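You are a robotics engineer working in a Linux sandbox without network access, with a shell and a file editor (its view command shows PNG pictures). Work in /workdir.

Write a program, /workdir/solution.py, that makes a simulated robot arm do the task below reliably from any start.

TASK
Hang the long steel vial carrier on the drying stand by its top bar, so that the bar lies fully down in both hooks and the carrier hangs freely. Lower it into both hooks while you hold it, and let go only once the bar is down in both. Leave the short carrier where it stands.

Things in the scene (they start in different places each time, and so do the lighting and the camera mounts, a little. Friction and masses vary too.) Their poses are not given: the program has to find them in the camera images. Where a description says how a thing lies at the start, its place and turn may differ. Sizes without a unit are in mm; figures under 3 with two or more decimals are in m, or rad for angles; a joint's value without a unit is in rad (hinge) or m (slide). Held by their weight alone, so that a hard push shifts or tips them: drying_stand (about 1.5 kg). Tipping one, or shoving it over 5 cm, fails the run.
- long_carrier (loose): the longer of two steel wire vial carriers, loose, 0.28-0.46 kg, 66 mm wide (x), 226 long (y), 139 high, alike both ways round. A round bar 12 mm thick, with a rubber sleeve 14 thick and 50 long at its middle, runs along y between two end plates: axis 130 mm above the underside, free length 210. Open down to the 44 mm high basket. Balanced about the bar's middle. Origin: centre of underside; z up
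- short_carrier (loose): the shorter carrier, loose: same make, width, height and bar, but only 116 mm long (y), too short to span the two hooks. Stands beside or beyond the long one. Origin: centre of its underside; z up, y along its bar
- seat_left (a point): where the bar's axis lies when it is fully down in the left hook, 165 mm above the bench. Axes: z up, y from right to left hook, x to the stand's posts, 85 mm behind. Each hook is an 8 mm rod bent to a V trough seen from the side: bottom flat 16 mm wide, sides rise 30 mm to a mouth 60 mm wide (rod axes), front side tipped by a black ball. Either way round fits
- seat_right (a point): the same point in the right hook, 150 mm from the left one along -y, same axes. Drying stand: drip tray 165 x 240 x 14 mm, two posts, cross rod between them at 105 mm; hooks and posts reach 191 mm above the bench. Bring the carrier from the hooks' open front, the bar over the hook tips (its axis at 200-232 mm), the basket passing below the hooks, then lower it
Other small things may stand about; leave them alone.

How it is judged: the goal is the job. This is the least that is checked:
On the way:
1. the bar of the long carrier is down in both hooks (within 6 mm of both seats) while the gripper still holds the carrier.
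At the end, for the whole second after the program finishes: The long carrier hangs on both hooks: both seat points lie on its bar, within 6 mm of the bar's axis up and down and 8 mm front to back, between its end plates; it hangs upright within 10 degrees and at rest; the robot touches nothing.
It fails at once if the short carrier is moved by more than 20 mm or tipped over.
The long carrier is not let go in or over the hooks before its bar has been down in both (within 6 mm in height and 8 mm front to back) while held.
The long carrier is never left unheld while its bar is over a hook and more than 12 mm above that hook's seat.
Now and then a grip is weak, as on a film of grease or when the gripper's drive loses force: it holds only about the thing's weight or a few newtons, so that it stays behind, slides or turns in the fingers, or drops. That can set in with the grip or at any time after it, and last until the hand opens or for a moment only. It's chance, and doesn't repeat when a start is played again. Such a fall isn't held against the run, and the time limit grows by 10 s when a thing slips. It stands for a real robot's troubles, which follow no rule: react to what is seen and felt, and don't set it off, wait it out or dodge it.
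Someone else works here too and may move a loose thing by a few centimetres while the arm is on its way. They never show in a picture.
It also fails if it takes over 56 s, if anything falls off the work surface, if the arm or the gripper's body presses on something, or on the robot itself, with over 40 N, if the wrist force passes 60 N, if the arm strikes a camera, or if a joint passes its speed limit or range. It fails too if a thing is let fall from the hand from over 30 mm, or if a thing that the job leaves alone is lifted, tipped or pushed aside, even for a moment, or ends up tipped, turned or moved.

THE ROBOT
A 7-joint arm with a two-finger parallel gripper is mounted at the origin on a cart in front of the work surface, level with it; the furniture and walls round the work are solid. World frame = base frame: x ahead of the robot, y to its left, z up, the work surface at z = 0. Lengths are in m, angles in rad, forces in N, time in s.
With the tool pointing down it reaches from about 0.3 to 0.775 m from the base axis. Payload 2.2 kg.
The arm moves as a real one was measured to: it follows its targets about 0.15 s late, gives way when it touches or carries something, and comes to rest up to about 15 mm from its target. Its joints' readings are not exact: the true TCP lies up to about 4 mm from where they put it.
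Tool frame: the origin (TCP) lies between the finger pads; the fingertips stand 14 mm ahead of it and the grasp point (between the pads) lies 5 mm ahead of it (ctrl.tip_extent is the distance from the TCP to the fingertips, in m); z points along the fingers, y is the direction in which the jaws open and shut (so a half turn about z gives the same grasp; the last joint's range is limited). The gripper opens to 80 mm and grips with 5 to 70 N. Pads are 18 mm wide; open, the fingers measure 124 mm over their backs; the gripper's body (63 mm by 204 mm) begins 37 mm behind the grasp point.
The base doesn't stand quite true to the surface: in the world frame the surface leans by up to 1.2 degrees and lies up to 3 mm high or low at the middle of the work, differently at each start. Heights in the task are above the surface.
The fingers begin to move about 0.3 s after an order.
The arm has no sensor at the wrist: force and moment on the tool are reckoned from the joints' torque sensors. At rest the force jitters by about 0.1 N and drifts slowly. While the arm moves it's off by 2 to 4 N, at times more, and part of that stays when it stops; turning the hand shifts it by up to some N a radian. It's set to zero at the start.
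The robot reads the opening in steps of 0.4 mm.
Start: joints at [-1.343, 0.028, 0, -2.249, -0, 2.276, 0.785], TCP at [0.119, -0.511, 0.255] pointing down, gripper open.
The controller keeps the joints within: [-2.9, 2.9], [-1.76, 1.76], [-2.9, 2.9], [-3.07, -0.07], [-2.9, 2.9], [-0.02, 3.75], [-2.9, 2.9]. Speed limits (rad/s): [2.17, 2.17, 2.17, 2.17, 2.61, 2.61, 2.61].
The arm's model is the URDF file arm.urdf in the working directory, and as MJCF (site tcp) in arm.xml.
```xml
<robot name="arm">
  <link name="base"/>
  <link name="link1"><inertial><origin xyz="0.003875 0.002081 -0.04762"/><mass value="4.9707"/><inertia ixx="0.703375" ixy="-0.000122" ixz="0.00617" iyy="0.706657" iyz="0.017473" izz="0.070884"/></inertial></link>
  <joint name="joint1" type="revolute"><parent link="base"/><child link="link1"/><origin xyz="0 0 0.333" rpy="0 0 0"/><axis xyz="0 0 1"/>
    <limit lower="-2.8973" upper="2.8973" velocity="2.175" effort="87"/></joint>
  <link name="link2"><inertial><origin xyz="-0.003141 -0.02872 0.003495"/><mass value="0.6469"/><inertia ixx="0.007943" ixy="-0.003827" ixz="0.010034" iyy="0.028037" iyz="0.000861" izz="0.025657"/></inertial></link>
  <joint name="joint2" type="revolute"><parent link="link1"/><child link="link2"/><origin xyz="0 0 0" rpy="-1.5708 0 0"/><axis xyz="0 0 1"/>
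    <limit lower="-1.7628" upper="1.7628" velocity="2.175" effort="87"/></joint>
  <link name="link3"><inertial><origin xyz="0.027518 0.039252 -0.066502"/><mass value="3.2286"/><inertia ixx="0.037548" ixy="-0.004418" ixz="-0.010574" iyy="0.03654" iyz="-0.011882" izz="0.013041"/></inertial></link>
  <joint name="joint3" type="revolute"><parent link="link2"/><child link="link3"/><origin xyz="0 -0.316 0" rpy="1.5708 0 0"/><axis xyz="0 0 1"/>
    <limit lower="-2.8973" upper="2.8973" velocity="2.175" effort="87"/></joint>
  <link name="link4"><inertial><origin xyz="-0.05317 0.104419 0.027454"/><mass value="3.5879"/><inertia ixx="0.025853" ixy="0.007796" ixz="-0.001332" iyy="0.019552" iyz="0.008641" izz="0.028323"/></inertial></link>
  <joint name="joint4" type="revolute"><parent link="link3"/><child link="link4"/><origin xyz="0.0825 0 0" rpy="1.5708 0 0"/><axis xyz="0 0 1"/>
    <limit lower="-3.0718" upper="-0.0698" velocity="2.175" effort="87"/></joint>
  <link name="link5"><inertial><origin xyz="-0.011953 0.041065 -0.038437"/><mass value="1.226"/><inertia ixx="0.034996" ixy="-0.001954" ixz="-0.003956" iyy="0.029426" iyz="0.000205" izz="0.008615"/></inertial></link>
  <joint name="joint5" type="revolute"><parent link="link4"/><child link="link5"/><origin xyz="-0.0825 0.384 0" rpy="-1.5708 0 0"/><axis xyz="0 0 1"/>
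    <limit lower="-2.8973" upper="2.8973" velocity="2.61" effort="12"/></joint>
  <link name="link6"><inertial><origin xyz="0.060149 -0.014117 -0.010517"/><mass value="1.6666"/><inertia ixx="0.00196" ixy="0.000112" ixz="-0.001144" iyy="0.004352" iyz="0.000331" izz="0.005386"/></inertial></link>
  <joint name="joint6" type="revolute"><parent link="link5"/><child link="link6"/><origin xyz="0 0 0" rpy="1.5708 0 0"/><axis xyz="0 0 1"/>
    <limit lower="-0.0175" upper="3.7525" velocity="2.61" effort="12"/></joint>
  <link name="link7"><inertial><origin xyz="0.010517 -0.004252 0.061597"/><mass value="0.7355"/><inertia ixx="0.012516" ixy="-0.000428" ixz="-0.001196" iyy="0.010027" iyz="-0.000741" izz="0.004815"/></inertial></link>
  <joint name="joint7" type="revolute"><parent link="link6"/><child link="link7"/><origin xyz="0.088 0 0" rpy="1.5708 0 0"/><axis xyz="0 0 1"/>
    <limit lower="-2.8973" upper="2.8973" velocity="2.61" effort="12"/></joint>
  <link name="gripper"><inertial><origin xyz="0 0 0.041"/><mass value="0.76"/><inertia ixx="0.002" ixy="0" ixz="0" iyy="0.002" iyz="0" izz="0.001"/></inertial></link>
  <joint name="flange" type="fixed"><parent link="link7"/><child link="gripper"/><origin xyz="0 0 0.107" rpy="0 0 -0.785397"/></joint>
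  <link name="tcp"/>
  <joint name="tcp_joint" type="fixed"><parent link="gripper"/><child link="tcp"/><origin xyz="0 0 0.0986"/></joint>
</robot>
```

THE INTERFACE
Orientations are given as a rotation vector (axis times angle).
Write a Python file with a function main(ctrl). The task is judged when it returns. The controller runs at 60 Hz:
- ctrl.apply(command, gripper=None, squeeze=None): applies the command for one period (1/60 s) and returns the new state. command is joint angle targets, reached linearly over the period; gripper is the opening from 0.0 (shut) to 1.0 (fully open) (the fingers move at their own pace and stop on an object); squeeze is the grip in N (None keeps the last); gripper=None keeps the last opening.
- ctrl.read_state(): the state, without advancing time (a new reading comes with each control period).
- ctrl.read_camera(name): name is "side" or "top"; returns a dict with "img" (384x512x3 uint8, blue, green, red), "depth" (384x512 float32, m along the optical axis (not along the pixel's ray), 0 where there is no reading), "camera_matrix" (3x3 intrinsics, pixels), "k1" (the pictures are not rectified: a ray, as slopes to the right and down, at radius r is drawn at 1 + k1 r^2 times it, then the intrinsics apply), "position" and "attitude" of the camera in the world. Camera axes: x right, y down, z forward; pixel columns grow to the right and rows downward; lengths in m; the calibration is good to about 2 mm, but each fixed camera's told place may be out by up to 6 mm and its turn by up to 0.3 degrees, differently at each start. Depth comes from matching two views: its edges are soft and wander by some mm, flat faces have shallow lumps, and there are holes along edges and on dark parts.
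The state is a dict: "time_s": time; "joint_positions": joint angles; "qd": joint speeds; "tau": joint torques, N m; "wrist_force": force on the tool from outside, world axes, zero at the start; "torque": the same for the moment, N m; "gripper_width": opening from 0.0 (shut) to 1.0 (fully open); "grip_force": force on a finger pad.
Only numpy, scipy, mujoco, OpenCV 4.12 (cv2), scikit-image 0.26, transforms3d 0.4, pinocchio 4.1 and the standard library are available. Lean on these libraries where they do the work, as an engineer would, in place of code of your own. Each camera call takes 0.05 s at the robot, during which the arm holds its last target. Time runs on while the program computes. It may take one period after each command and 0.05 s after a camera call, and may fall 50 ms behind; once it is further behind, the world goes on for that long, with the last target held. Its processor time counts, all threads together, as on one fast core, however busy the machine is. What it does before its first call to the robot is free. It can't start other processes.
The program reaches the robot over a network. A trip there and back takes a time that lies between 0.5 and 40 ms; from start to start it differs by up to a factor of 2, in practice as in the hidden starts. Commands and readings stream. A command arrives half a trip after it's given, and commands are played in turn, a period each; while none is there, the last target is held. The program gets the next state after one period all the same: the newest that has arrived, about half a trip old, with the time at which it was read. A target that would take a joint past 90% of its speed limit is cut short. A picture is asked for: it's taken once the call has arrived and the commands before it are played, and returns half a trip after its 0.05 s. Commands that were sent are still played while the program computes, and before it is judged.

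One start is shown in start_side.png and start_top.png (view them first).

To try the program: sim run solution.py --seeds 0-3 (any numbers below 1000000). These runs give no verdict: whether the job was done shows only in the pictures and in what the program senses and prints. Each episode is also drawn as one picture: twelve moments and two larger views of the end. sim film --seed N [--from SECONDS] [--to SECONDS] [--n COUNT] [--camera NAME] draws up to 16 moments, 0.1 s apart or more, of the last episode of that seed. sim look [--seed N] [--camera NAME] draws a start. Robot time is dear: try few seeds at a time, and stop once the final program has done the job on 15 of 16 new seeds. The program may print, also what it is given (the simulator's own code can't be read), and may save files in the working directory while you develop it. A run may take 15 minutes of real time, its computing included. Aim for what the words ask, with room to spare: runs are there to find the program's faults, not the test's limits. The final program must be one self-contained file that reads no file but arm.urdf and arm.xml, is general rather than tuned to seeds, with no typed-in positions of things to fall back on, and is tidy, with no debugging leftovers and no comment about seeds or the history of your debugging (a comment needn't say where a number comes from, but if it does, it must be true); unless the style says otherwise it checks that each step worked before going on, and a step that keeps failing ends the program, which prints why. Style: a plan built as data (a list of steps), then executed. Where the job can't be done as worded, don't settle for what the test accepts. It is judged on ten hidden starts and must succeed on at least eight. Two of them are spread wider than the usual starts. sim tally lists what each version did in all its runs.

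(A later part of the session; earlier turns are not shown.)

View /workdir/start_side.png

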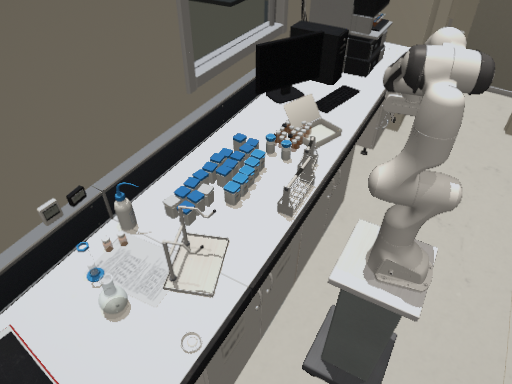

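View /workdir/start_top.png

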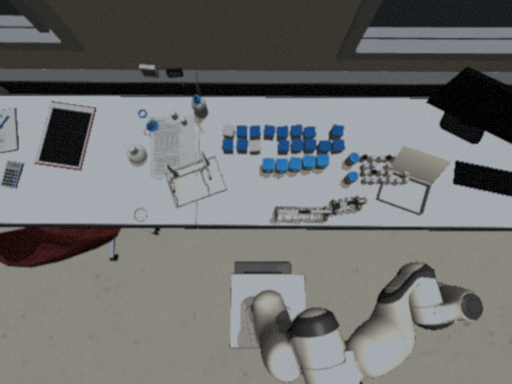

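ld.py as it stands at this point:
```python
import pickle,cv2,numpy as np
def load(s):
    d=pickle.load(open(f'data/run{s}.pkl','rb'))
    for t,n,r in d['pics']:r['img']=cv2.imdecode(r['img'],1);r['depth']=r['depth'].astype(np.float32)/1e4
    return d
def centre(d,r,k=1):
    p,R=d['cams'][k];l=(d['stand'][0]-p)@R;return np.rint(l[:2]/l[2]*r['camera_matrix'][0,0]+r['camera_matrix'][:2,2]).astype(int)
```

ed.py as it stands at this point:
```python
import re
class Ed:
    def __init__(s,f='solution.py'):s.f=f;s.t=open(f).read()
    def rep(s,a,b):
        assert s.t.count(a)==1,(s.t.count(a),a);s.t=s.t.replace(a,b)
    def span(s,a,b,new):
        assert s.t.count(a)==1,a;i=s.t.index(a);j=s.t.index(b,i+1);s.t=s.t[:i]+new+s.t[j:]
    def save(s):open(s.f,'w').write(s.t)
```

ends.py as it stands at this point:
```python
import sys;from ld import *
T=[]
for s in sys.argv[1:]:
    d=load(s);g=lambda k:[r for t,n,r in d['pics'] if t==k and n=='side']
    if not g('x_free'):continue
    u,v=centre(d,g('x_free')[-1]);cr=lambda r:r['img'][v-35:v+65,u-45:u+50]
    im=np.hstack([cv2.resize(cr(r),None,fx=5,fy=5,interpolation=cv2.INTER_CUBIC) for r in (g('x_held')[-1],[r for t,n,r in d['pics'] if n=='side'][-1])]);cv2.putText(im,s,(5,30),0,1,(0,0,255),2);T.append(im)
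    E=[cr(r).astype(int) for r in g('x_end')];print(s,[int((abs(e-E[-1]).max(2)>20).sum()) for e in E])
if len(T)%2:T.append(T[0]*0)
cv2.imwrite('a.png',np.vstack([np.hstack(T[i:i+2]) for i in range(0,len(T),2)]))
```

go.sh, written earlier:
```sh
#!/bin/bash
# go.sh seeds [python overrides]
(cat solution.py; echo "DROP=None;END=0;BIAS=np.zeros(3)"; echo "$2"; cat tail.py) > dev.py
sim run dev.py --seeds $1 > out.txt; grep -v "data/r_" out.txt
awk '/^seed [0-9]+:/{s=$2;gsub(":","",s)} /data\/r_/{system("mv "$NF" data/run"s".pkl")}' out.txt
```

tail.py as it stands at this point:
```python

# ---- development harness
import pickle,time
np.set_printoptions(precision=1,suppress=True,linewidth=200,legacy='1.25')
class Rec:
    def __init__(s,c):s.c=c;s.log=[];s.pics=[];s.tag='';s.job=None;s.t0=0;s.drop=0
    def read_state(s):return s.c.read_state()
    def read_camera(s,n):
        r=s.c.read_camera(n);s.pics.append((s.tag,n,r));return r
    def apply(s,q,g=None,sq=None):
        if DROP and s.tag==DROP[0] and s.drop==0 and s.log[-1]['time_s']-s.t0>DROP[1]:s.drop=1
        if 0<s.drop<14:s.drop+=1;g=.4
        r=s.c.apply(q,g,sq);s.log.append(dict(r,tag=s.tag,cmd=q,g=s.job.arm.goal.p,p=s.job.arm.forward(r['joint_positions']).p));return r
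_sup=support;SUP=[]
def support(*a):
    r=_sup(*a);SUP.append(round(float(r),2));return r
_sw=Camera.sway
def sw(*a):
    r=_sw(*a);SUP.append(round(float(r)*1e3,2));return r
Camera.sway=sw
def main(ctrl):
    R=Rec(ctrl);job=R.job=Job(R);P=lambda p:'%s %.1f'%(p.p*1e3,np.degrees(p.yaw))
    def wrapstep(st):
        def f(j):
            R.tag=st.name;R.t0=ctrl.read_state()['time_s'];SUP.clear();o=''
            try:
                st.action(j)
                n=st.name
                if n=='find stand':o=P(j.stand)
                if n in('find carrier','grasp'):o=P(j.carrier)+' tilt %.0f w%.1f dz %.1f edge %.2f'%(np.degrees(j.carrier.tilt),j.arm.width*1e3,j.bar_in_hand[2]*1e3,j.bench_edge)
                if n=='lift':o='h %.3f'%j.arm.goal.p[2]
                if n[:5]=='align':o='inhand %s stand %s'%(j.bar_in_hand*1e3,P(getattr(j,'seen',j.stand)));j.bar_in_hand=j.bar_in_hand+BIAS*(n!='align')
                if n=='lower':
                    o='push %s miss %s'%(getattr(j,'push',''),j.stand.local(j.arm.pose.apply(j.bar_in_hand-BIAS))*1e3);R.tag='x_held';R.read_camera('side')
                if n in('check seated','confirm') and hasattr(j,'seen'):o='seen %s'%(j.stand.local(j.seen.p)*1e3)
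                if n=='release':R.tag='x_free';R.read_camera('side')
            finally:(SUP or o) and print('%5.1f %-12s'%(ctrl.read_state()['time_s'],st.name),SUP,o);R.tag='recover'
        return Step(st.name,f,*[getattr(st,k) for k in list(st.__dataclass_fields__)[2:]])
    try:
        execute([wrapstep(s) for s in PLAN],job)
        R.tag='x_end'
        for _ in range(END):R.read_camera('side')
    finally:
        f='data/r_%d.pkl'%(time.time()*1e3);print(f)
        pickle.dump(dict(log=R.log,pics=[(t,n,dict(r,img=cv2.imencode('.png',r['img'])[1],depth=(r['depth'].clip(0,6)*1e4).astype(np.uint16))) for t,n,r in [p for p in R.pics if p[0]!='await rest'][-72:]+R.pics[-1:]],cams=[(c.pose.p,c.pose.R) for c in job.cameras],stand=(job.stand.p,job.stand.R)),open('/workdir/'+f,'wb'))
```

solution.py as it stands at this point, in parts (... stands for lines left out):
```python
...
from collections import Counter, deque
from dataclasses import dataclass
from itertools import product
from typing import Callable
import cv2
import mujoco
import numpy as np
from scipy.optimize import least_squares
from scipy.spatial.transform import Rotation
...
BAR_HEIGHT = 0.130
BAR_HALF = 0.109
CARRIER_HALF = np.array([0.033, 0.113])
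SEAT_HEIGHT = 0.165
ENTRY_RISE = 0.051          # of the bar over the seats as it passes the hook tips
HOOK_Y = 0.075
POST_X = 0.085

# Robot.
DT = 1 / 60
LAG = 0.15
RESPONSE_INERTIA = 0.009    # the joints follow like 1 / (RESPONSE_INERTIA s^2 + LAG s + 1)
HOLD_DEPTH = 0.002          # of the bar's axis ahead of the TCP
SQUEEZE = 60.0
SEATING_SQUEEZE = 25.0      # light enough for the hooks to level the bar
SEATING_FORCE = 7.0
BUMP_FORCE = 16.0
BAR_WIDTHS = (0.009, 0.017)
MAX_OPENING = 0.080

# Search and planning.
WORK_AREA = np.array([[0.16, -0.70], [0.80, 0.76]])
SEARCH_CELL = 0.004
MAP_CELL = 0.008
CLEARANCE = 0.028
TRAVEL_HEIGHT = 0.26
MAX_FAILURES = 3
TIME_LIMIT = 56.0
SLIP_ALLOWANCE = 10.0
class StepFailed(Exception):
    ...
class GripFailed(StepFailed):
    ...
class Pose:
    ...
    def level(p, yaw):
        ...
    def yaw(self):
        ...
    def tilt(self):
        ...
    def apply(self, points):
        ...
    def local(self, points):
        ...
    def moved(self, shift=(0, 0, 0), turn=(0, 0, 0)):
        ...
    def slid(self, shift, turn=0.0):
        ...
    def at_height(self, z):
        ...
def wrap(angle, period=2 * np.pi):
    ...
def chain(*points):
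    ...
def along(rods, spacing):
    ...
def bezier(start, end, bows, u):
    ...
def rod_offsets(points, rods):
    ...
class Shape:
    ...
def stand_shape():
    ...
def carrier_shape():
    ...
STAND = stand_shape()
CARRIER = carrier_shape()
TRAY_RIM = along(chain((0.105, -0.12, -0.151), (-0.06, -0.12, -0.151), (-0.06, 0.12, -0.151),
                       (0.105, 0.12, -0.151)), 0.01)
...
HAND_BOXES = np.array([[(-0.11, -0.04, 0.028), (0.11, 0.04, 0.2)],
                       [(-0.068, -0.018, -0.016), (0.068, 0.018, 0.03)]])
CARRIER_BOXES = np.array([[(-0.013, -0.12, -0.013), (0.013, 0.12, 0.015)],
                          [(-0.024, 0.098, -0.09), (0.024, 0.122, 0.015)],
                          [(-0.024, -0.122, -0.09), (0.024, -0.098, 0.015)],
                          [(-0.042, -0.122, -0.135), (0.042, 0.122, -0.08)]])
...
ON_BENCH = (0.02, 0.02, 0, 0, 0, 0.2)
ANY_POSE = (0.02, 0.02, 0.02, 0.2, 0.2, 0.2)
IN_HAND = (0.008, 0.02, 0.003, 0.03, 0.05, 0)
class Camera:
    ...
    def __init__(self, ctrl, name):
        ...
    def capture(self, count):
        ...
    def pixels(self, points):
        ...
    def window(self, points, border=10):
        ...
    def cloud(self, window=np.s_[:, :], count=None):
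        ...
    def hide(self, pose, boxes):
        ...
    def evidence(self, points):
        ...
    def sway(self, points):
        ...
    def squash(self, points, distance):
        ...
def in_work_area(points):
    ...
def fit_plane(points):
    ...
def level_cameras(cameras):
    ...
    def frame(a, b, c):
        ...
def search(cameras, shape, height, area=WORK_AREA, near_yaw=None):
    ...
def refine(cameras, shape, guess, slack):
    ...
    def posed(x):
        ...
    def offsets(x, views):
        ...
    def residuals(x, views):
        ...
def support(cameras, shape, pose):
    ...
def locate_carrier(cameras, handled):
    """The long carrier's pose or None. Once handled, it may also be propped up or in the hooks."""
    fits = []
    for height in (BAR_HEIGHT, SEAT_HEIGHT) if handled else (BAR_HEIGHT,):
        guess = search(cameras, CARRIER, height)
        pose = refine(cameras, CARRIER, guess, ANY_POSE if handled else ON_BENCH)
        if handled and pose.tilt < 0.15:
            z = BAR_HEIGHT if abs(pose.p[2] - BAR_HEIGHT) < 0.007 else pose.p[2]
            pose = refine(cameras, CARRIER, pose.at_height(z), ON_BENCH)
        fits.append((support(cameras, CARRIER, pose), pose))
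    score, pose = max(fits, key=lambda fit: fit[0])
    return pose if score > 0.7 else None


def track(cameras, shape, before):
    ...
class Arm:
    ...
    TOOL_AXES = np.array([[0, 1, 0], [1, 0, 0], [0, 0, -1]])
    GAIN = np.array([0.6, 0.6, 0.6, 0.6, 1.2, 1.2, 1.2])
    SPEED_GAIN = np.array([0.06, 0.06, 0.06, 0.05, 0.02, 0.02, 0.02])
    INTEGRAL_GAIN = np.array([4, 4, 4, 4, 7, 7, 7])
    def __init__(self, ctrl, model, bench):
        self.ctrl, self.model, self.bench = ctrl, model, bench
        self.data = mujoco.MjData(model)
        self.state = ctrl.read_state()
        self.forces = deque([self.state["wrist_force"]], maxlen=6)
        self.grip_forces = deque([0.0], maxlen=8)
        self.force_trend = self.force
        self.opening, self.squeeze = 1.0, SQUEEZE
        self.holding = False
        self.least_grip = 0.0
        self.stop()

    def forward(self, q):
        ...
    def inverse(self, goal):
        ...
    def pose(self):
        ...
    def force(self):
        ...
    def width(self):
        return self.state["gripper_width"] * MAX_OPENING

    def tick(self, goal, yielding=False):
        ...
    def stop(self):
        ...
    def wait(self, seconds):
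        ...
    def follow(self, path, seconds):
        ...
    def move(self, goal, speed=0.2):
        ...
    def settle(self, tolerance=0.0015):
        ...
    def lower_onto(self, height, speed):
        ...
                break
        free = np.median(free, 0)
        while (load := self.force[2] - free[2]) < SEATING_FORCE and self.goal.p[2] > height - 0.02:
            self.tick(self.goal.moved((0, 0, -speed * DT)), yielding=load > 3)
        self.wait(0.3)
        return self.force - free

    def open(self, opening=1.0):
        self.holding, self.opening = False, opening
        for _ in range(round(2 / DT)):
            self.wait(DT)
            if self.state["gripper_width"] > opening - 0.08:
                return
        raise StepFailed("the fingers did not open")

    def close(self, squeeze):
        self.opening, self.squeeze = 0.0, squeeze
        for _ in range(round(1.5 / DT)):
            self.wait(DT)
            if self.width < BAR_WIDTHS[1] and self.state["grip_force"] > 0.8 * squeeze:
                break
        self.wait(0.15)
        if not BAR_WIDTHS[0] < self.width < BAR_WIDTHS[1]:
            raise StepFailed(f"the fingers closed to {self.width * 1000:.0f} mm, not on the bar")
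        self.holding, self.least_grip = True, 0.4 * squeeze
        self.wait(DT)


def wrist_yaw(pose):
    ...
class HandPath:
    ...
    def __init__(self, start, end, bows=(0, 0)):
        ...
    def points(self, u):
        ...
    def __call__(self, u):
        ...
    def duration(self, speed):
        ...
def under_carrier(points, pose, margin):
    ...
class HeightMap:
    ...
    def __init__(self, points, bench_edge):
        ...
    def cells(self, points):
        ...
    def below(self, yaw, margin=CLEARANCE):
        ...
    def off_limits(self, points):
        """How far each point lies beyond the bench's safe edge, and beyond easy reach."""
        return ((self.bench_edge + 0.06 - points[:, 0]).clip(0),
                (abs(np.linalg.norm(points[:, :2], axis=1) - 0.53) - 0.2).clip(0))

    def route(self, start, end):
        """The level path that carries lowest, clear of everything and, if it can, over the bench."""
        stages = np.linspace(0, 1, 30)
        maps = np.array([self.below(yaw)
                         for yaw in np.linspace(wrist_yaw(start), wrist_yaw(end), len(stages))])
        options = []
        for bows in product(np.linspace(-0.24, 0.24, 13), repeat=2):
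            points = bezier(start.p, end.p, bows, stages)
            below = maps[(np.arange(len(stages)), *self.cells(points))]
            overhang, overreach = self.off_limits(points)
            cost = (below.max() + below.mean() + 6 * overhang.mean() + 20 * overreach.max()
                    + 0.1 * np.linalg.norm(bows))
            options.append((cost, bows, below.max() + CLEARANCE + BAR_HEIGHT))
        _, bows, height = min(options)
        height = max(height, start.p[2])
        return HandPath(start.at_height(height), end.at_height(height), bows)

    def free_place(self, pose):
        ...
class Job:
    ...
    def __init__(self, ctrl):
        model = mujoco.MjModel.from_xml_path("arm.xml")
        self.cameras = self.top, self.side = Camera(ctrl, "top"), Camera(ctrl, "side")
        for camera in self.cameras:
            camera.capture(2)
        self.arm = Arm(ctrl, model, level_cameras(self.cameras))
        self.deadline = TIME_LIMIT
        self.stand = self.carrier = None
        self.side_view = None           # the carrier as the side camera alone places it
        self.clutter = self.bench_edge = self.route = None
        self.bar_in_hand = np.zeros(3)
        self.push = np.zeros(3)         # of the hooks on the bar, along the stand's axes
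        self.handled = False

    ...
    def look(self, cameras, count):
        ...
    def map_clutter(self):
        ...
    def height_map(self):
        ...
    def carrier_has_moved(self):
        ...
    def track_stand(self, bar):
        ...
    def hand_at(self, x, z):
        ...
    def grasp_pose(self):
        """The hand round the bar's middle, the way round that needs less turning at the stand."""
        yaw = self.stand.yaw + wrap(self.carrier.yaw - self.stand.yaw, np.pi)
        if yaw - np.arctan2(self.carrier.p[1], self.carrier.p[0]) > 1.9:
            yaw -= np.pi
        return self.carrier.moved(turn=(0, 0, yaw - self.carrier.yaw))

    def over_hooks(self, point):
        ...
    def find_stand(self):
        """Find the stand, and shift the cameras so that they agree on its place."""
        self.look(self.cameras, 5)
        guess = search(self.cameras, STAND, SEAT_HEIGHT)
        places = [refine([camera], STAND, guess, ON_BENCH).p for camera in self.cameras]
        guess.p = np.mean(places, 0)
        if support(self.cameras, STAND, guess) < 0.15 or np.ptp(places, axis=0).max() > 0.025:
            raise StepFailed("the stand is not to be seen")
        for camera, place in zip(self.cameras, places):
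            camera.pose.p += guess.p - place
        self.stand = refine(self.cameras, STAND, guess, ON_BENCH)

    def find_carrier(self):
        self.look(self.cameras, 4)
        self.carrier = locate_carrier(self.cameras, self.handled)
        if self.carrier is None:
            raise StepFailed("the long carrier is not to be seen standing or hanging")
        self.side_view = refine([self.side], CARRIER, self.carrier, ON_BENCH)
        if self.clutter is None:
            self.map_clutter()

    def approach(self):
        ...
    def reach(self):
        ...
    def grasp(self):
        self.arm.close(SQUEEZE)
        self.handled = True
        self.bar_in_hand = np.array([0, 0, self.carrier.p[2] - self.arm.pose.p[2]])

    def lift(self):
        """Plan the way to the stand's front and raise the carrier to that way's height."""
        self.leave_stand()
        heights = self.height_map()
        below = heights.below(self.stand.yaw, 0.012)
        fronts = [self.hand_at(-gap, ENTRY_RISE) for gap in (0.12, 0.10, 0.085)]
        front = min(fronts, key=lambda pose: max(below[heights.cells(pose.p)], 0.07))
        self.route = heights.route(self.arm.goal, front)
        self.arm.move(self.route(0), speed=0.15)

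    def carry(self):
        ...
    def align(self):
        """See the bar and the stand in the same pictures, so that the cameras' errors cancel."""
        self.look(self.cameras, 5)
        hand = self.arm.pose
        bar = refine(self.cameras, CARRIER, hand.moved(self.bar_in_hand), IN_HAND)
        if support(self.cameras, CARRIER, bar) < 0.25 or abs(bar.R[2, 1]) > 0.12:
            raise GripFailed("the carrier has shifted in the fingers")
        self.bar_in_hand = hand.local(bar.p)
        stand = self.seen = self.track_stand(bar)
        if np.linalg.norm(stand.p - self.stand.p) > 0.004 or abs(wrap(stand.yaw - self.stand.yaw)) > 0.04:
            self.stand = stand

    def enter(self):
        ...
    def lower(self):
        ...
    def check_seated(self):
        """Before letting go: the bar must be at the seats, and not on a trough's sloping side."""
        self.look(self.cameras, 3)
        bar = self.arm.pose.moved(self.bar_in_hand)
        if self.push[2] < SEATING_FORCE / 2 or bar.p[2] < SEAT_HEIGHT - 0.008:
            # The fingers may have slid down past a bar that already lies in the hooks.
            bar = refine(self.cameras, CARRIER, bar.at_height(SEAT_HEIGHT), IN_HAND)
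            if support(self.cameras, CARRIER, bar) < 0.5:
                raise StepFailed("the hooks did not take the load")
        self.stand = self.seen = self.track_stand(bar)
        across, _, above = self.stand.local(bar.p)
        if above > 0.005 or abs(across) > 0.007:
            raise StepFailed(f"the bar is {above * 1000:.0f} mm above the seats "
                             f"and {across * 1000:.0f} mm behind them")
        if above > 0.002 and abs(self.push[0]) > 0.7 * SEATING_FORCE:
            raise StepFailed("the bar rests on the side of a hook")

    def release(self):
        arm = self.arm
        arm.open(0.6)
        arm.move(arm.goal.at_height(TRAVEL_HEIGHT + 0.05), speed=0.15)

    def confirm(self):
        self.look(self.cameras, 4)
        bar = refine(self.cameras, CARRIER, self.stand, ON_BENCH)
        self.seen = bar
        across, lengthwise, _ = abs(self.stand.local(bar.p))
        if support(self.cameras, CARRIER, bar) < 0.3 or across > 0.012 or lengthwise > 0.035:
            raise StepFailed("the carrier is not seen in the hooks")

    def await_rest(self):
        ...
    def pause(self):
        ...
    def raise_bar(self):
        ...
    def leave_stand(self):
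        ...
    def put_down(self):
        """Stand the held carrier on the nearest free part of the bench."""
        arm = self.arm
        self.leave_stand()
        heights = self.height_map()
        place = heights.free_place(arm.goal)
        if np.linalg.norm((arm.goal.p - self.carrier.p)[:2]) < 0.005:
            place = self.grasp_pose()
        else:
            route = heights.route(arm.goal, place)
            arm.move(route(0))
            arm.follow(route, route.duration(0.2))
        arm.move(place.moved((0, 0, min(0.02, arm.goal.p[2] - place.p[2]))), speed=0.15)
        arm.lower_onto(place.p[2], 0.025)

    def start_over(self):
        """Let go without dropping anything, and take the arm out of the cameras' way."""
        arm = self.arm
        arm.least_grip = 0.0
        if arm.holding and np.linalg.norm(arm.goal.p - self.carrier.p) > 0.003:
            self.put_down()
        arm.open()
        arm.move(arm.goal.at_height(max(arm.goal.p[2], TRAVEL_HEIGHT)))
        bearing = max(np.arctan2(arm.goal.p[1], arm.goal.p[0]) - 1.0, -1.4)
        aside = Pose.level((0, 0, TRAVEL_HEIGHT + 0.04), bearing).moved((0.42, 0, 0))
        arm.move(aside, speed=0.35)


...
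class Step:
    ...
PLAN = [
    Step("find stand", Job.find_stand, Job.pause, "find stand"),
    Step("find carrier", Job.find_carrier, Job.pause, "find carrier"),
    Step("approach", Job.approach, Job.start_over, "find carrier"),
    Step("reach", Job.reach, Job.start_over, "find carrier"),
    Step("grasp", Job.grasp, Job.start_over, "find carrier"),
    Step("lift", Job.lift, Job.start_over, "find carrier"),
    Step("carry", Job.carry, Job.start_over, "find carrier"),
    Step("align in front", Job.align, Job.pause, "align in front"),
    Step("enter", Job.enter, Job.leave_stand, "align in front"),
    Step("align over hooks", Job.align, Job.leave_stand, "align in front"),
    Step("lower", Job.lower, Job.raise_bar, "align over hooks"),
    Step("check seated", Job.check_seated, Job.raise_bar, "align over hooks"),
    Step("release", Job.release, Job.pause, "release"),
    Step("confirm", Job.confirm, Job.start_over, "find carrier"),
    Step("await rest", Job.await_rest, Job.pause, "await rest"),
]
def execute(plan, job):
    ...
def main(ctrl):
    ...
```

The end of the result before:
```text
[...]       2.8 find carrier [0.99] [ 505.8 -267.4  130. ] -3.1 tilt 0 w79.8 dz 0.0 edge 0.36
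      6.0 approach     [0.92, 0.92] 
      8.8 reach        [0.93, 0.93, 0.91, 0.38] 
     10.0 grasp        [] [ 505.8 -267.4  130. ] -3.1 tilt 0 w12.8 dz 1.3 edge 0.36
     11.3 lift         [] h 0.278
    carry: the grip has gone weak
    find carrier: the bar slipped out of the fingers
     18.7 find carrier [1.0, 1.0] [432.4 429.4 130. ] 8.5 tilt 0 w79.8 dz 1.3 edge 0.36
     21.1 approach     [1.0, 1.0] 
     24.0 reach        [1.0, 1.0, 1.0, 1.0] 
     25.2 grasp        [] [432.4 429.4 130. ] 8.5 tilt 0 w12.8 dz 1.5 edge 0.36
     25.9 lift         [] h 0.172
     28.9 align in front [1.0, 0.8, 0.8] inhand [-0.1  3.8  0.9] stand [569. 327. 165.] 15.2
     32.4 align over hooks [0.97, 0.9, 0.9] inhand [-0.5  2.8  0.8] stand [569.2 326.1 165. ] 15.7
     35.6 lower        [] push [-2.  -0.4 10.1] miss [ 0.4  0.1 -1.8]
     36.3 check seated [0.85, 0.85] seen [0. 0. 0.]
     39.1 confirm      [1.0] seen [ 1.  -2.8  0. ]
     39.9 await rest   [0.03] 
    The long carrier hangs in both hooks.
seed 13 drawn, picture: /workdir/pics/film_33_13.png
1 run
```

```bash
cd /workdir; cp data/run7.pkl data/runL7.pkl; cp data/run8.pkl data/runL8.pkl; cat > last.py <<'E'
import sys;from ld import *
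from solution import *
T=[]
for s in sys.argv[1:]:
    d=load(s);row=[]
    for k,(n,sl) in enumerate((('top',np.s_[120:260,140:380]),('side',np.s_[120:330,140:350]))):
        F=[r for t,m,r in d['pics'] if m==n and t=='find carrier'][-4:]
        class K:
            i=0
            def read_camera(s,n):s.i+=1;return F[s.i%4]
        c=Camera(K(),n);c.pose=Pose(*d['cams'][k]);c.capture(4);D=c.depths.sum(0)/np.maximum((c.depths>0).sum(0),1)
        z=c.pose.apply(c.rays*D[...,None])[...,2];h=cv2.applyColorMap(np.clip((z+.01)/.09*255,0,255).astype(np.uint8),cv2.COLORMAP_TURBO);h[D==0]=0
        f=(4.5,3)[k];row.append(np.vstack([cv2.resize(F[0]['img'][sl],None,fx=f,fy=f,interpolation=2),cv2.resize(h[sl],None,fx=f,fy=f,interpolation=0)]))
    T.append(np.hstack(row))
cv2.imwrite('a.png',np.vstack(T))
E
python3 last.py L7 L8
```

View /workdir/a.png

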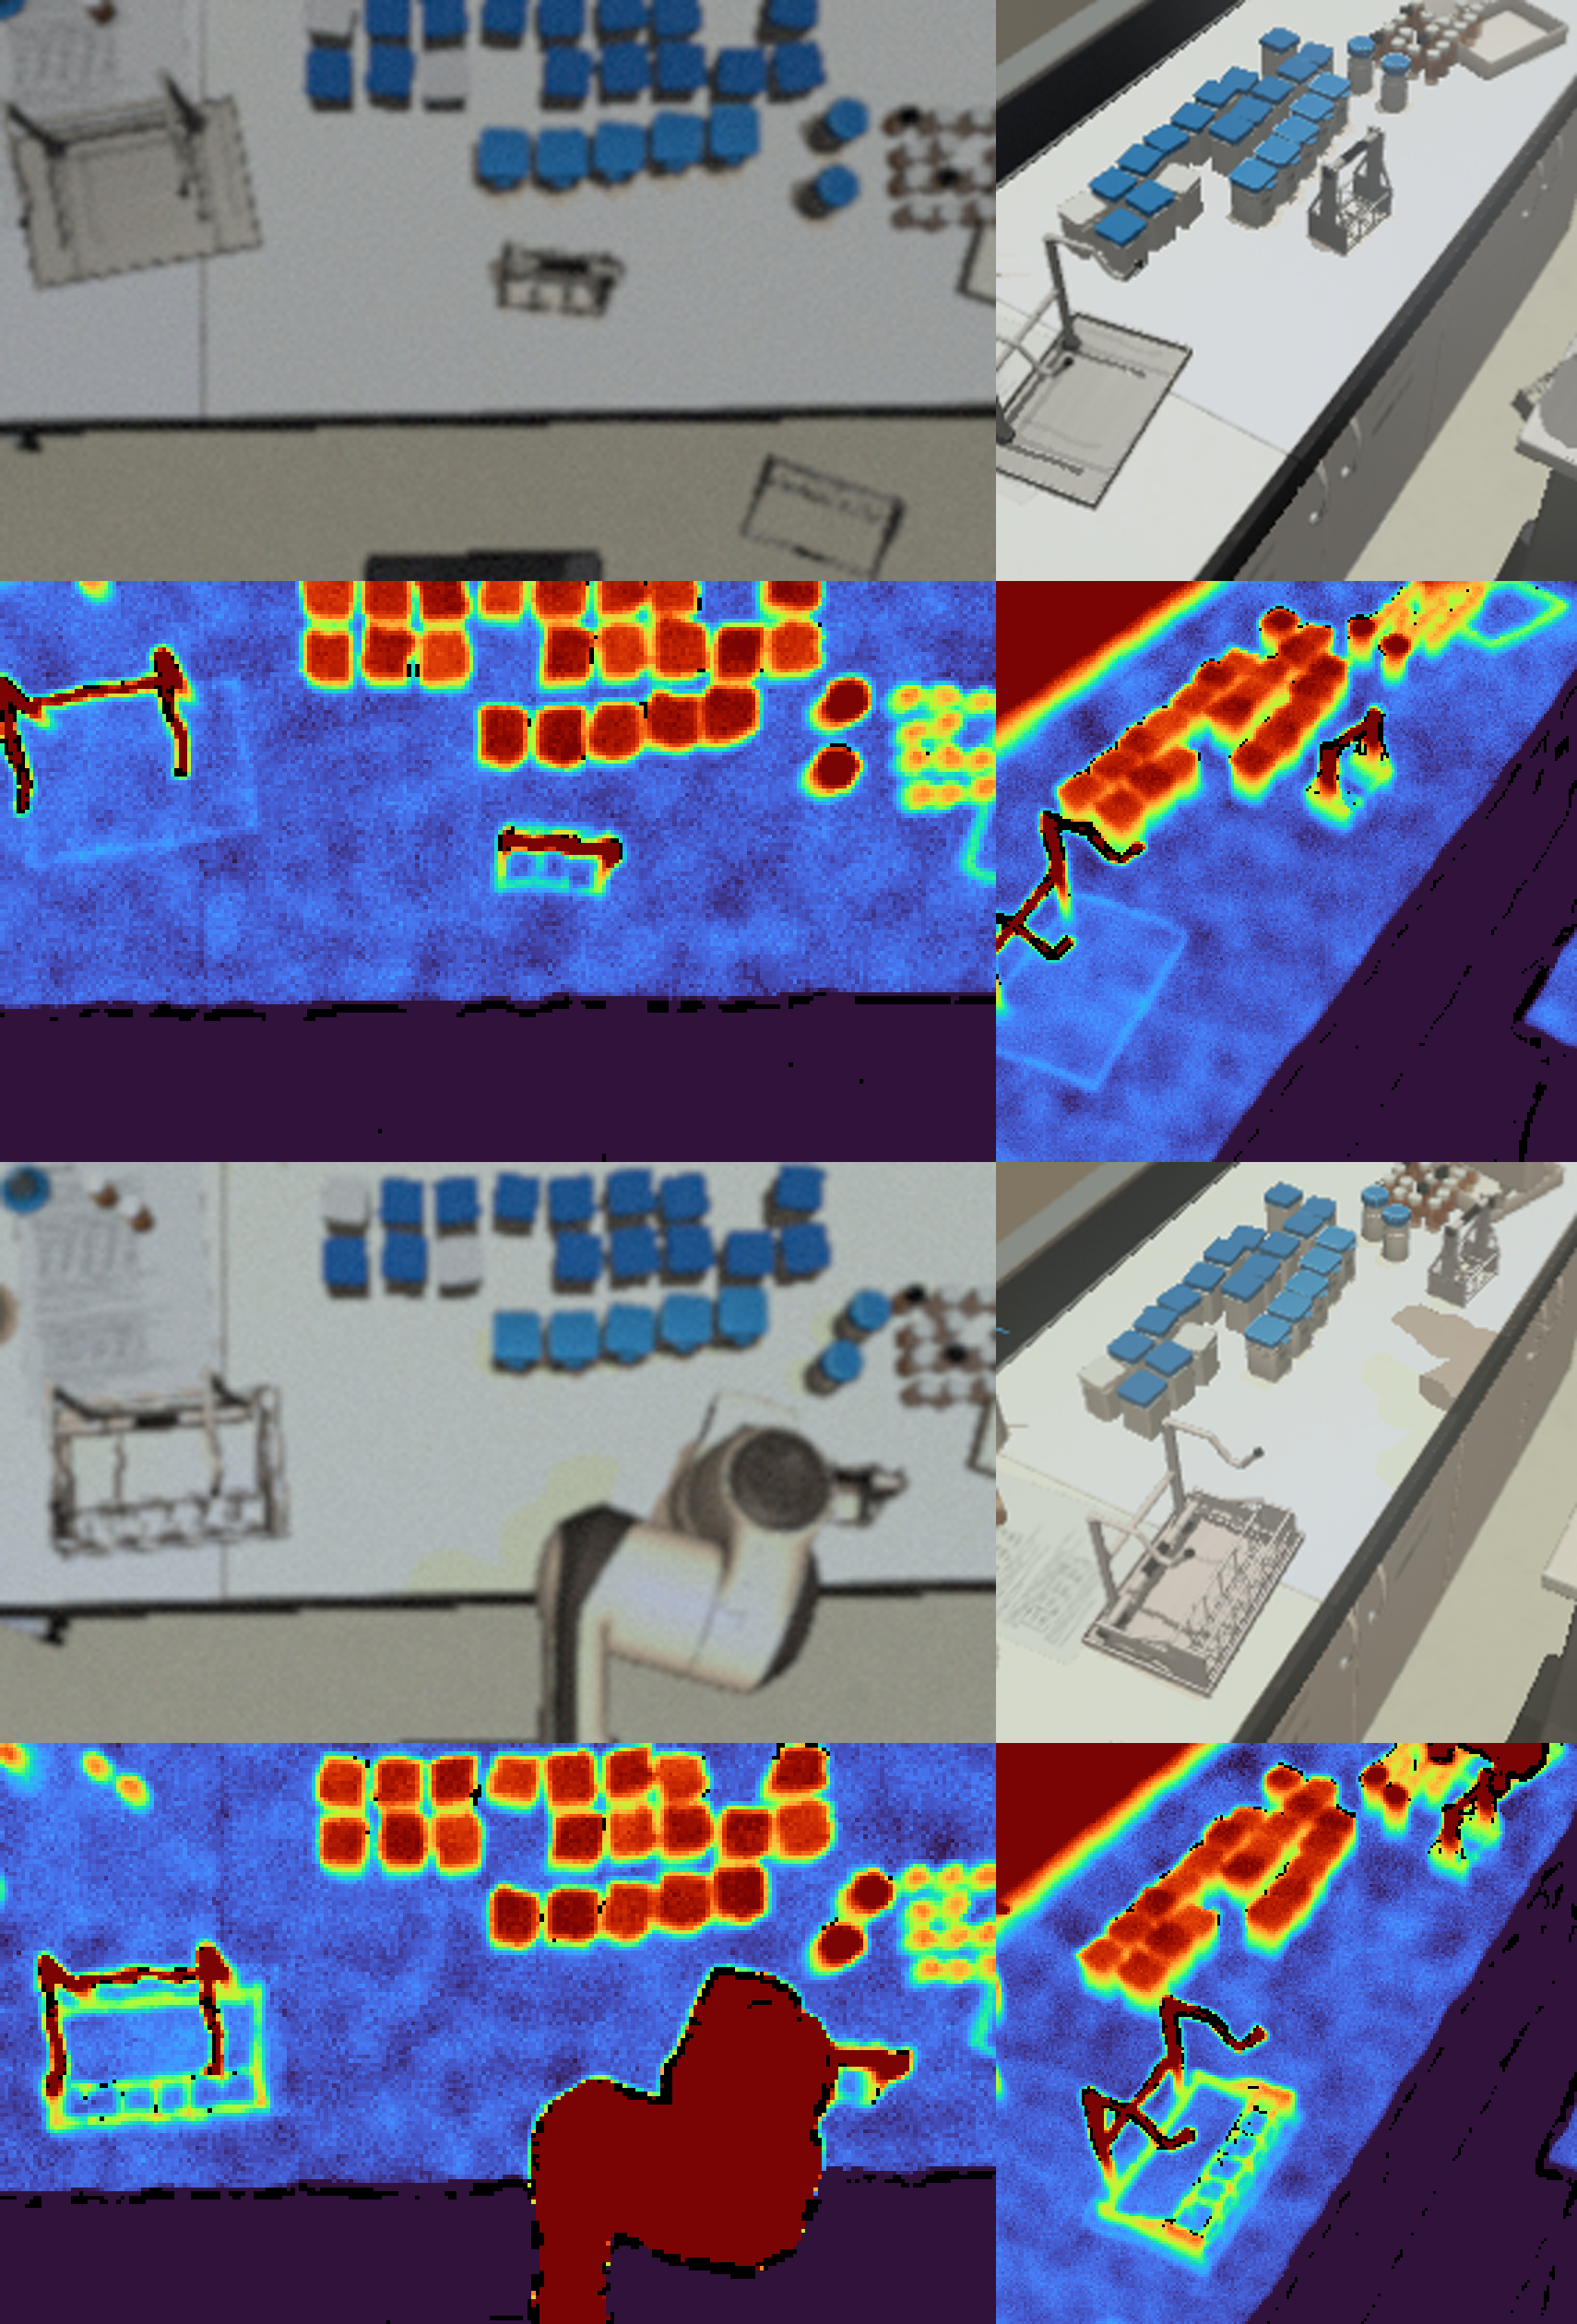

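```bash
cd /workdir; python3 - <<'E'
from ed import Ed
e=Ed()
e.rep('''        fits.append((support(cameras, CARRIER, pose), pose))
''','''        air = np.min([camera.evidence(pose.apply(CARRIER.air)) for camera in cameras], 0)
        fits.append((min(support(cameras, CARRIER, pose), 1.2 * np.mean(air < 0)), pose))
''')
e.rep("self.bench_edge + 0.06 -","self.bench_edge + 0.09 -")
e.rep("6 * overhang.mean()","5 * overhang.mean()")
e.rep("SEATING_SQUEEZE = 25.0","SEATING_SQUEEZE = 15.0")
e.rep("MAX_OPENING = 0.080\n","MAX_WIDTH = 0.080\nOPENING = 0.72              # leaves room between the fingers' backs and a neighbour\n")
e.rep("* MAX_OPENING","* MAX_WIDTH")
e.rep("self.opening, self.squeeze = 1.0, SQUEEZE","self.opening, self.squeeze = OPENING, SQUEEZE")
e.rep("def open(self, opening=1.0):\n        self.holding, self.opening = False, opening","def open(self):\n        self.holding, self.opening = False, OPENING")
e.rep("> opening - 0.08","> OPENING - 0.1")
e.rep("arm.open(0.6)","arm.open()")
e.rep("        self.handled = False\n","        self.felt_offset = np.zeros(3)  # of the bar from where the cameras see it\n        self.handled = False\n")
e.rep("self.bar_in_hand = hand.local(bar.p)","self.bar_in_hand = hand.local(bar.p) + self.felt_offset")
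e.span("        if above > 0.005 or","    def release",'''        on_side = abs(self.push[0]) > 0.7 * SEATING_FORCE
        if above > (0.002 if on_side else 0.005) or abs(across) > 0.007:
            if on_side:
                self.felt_offset[0] -= 0.004 * np.sign(self.push[0])
            raise StepFailed(f"the bar is not down: {above * 1000:.0f} mm above the seats, "
                             f"{across * 1000:+.0f} mm across, side force {self.push[0]:+.0f} N")

''')
e.rep('''        yaw = self.stand.yaw + wrap(self.carrier''','''        if self.over_hooks(self.carrier.p):
            return self.hand_at(0, 0).moved(self.stand.local(self.carrier.p))
        yaw = self.stand.yaw + wrap(self.carrier''')
e.rep("        self.bar_in_hand = np.array([0, 0, self.carrier.p[2] - self.arm.pose.p[2]])","        self.bar_in_hand = self.arm.pose.local(self.carrier.p)")
e.rep("        self.arm.close(SQUEEZE)\n        self.handled = True\n","        self.grasped_at = self.arm.goal\n        self.arm.close()\n")
e.rep("        self.handled = False\n","        self.grasped_at = None\n")
e.rep("self.handled)","handled=self.grasped_at is not None)")
e.rep("def close(self, squeeze):\n        self.opening, self.squeeze = 0.0, squeeze","def close(self):\n        self.opening, self.squeeze = 0.0, SQUEEZE")
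e.rep("0.8 * squeeze","0.8 * SQUEEZE");e.rep("0.4 * squeeze","0.4 * SQUEEZE")
e.rep('''(arm.goal.p - self.carrier.p)[:2]) < 0.005:
            place = self.grasp_pose()''','''(arm.goal.p - self.grasped_at.p)[:2]) < 0.005:
            place = self.grasped_at''')
e.rep('''        heights = self.height_map()
        place = heights.free_place(arm.goal)
''','')
e.rep('''            route = heights.route(arm.goal, place)
''','''            heights = self.height_map()
            place = heights.free_place(arm.goal)
            route = heights.route(arm.goal, place)
''')
e.rep("arm.goal.p - self.carrier.p) > 0.003","arm.goal.p - self.grasped_at.p) > 0.003")
e.rep('''height."""
        self.leave_stand()
''','''height."""
        if self.over_hooks(self.carrier.p):
            self.raise_bar()
            self.route = HandPath(self.arm.goal, self.arm.goal)
            return
        self.leave_stand()
''')
e.rep("        self.seen = bar\n","");e.rep("stand = self.seen = self.track_stand(bar)\n        if","stand = self.track_stand(bar)\n        if");e.rep("self.stand = self.seen = ","self.stand = ")
e.save()
e=Ed('tail.py')
e.rep("if 0<s.drop<14:s.drop+=1;g=.4","if 0<s.drop<14 and len(DROP)==2:s.drop+=1;g=.4\n        elif s.drop==1:\n            sq=DROP[2]\n            if g>.1:s.drop=99")
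e.save()
E
./go.sh 11 "DROP=('carry',.9,7)"; ./go.sh 12 "_g=Job.grasp_pose;Job.grasp_pose=lambda s:_g(s).moved(turn=(.08,0,0))"; ./go.sh 10 "BIAS=np.array([-.011,0,0])"; ./go.sh 16 "DROP=('lower',.5)"; python3 ends.py 11 12 10 16
```

View /workdir/a.png

```text
seed 11: ran (45.63 s, 2.2 s of it while the program computed)
  peaks (forces smoothed over 0.04 s; joint_speed as a share of its limit): {'wrist_N': 7.37, 'joint_speed': 0.45}
  printed:
      1.8 find stand   [0.72] [422.4 306.8 165. ] 1.3
      2.7 find carrier [1.0] [508.4 -98.8 130. ] -2.4 tilt 0 w57.5 dz 0.0 edge 0.36
      5.8 approach     [0.95, 0.95] 
      8.8 reach        [1.0, 0.97, 1.0, 1.0] 
      9.8 grasp        [] [508.4 -98.8 130. ] -2.4 tilt 0 w12.8 dz 0.9 edge 0.36
     11.6 lift         [] h 0.349
    carry: the grip has gone weak
     21.1 find carrier [1.0, 0.75] [534.7  61.9 130. ] -0.8 tilt 0 w57.5 dz 0.9 edge 0.36
     23.3 approach     [0.91, 0.91] 
     26.4 reach        [0.98, 0.29, 0.77, 0.51] 
     27.4 grasp        [] [534.7  61.9 130. ] -0.8 tilt 0 w12.8 dz 0.9 edge 0.36
     29.1 lift         [] h 0.349
     33.7 align in front [0.98, 0.72, 0.72] inhand [-0.6  2.9  0.1] stand [422.4 306.8 165. ] 1.3
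     36.3 align over hooks [0.97, 0.78, 0.78] inhand [1.1 4.  0.3] stand [422.4 306.8 165. ] 1.3
     39.5 lower        [] push [-2.3 -1.   9.4] miss [ 0.5  0.4 -1.3]
     40.1 check seated [0.8, 0.8] 
     43.0 confirm      [0.9] 
     43.7 await rest   [0.03] 
    The long carrier hangs in both hooks.
seed 11 drawn, picture: /workdir/pics/film_34_11.png
1 run
seed 12: ran (29.55 s, 1.79 s of it while the program computed)
  peaks (forces smoothed over 0.04 s; joint_speed as a share of its limit): {'wrist_N': 5.81, 'joint_speed': 0.43}
  printed:
      1.8 find stand   [0.86] [529.  364.5 165. ] -24.6
      2.7 find carrier [1.0] [ 406.4 -223.5  130. ] -9.3 tilt 0 w57.5 dz 0.0 edge 0.36
      5.8 approach     [0.99, 1.0] 
      9.1 reach        [0.97, 0.98, 0.99, 0.99] 
     10.1 grasp        [] [ 406.4 -223.5  130. ] -9.3 tilt 0 w12.8 dz 1.2 edge 0.36
     11.8 lift         [] h 0.349
     17.0 align in front [1.0, 0.82, 0.82] inhand [-5.5 -3.   1.4] stand [529.  364.5 165. ] -24.6
     19.7 align over hooks [0.88, 0.87, 0.87] inhand [-2.8  1.1 -1.3] stand [529.  364.5 165. ] -24.6
     23.3 lower        [] push [-1.9 -2.7  9.3] miss [ 0.6  1.2 -6. ]
     24.0 check seated [0.94, 0.94] 
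     26.8 confirm      [1.0] 
     27.6 await rest   [0.02] 
    The long carrier hangs in both hooks.
seed 12 drawn, picture: /workdir/pics/film_35_12.png
1 run
seed 10: ran (32.93 s, 2.3 s of it while the program computed)
  peaks (forces smoothed over 0.04 s; joint_speed as a share of its limit): {'wrist_N': 8.03, 'joint_speed': 0.34}
  printed:
      1.7 find stand   [0.78] [505.7 276.4 165. ] 7.5
      2.5 find carrier [0.94] [ 470.5 -320.4  130. ] -64.9 tilt 0 w57.5 dz 0.0 edge 0.36
      4.7 approach     [0.64, 0.64] 
      7.5 reach        [0.64, 0.64, 0.27, 0.27] 
      8.5 grasp        [] [ 470.5 -320.4  130. ] -64.9 tilt 0 w12.8 dz 1.1 edge 0.36
     10.2 lift         [] h 0.349
     15.2 align in front [0.96, 0.85, 0.85] inhand [1.  4.2 2.6] stand [505.7 276.4 165. ] 7.5
     17.9 align over hooks [0.54, 0.91, 0.91] inhand [2.9 0.1 4.1] stand [505.7 276.4 165. ] 7.5
     20.2 lower        [] push [-4.7  0.4  6.5] miss [7.8 0.6 9.1]
     20.9 check seated [0.85, 0.85] 
    check seated: the bar is not down: 9 mm above the seats, -5 mm across, side force -5 N
     22.8 align over hooks [0.54, 0.89, 0.89] inhand [0.7 2.3 3. ] stand [507.7 277.  165. ] 7.2
     25.0 lower        [] push [-5.2 -0.4  7.3] miss [ 8.   0.8 11.1]
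     25.7 check seated [0.8, 0.8] 
    check seated: the bar is not down: 10 mm above the seats, -6 mm across, side force -5 N
     27.6 align over hooks [0.52, 0.92, 0.91] inhand [5.7 1.4 2.1] stand [511.5 277.4 165. ] 7.1
     30.4 lower        [] push [-5.6 -1.7  9.4] miss [8.8 0.5 4.7]
     31.1 check seated [0.72, 0.72] 
    check seated: the bar is not down: 5 mm above the seats, -4 mm across, side force -6 N
    Giving up: step 'check seated' keeps failing.
seed 10 drawn, picture: /workdir/pics/film_36_10.png
1 run
seed 16: ran (48.07 s, 2.67 s of it while the program computed)
  peaks (forces smoothed over 0.04 s; joint_speed as a share of its limit): {'wrist_N': 5.84, 'joint_speed': 0.48}; upsets: ['drying_stand was moved 20 mm at 14.9 s']
  printed:
      1.8 find stand   [0.92] [484.1 454.4 165. ] 24.8
      2.7 find carrier [1.0] [ 417.3 -232.2  130. ] -9.9 tilt 0 w57.5 dz 0.0 edge 0.36
      5.7 approach     [0.96, 0.96] 
      9.0 reach        [0.97, 0.97, 0.96, 1.0] 
     10.0 grasp        [] [ 417.3 -232.2  130. ] -9.9 tilt 0 w12.8 dz 1.1 edge 0.36
     11.3 lift         [] h 0.291
     16.4 align in front [1.0, 0.88, 0.88] inhand [-0.4  1.5  1.1] stand [503.6 451.2 165. ] 24.4
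     20.2 align over hooks [1.0, 0.94, 0.94] inhand [0.2 0.3 1. ] stand [503.6 451.2 165. ] 24.4
    lower: the bar slipped out of the fingers
     26.4 find carrier [0.93, 0.98] [503.5 450.2 164.2] 27.2 tilt 0 w57.5 dz 1.0 edge 0.36
     28.8 approach     [1.0, 1.0] 
     32.5 reach        [1.0, 1.0, 1.0, 1.0] 
     33.5 grasp        [] [503.5 450.2 164.2] 27.2 tilt 0 w12.8 dz 1.7 edge 0.36
     34.5 lift         [] h 0.214
     36.2 align in front [0.91, 0.9, 0.9] inhand [-0.6  0.5  1.5] stand [503.6 451.2 165. ] 24.4
     37.8 align over hooks [0.95, 0.95, 0.95] inhand [-0.1  0.8  1.5] stand [503.6 451.2 165. ] 24.4
     41.7 lower        [] push [-3.3 -0.4  9.2] miss [-0.3 -0.2 -1.3]
     42.4 check seated [0.88, 0.88] 
     45.3 confirm      [0.99] 
     46.1 await rest   [0.03] 
    The long carrier hangs in both hooks.
seed 16 drawn, picture: /workdir/pics/film_37_16.png
1 run
11 []
12 []
16 []
```

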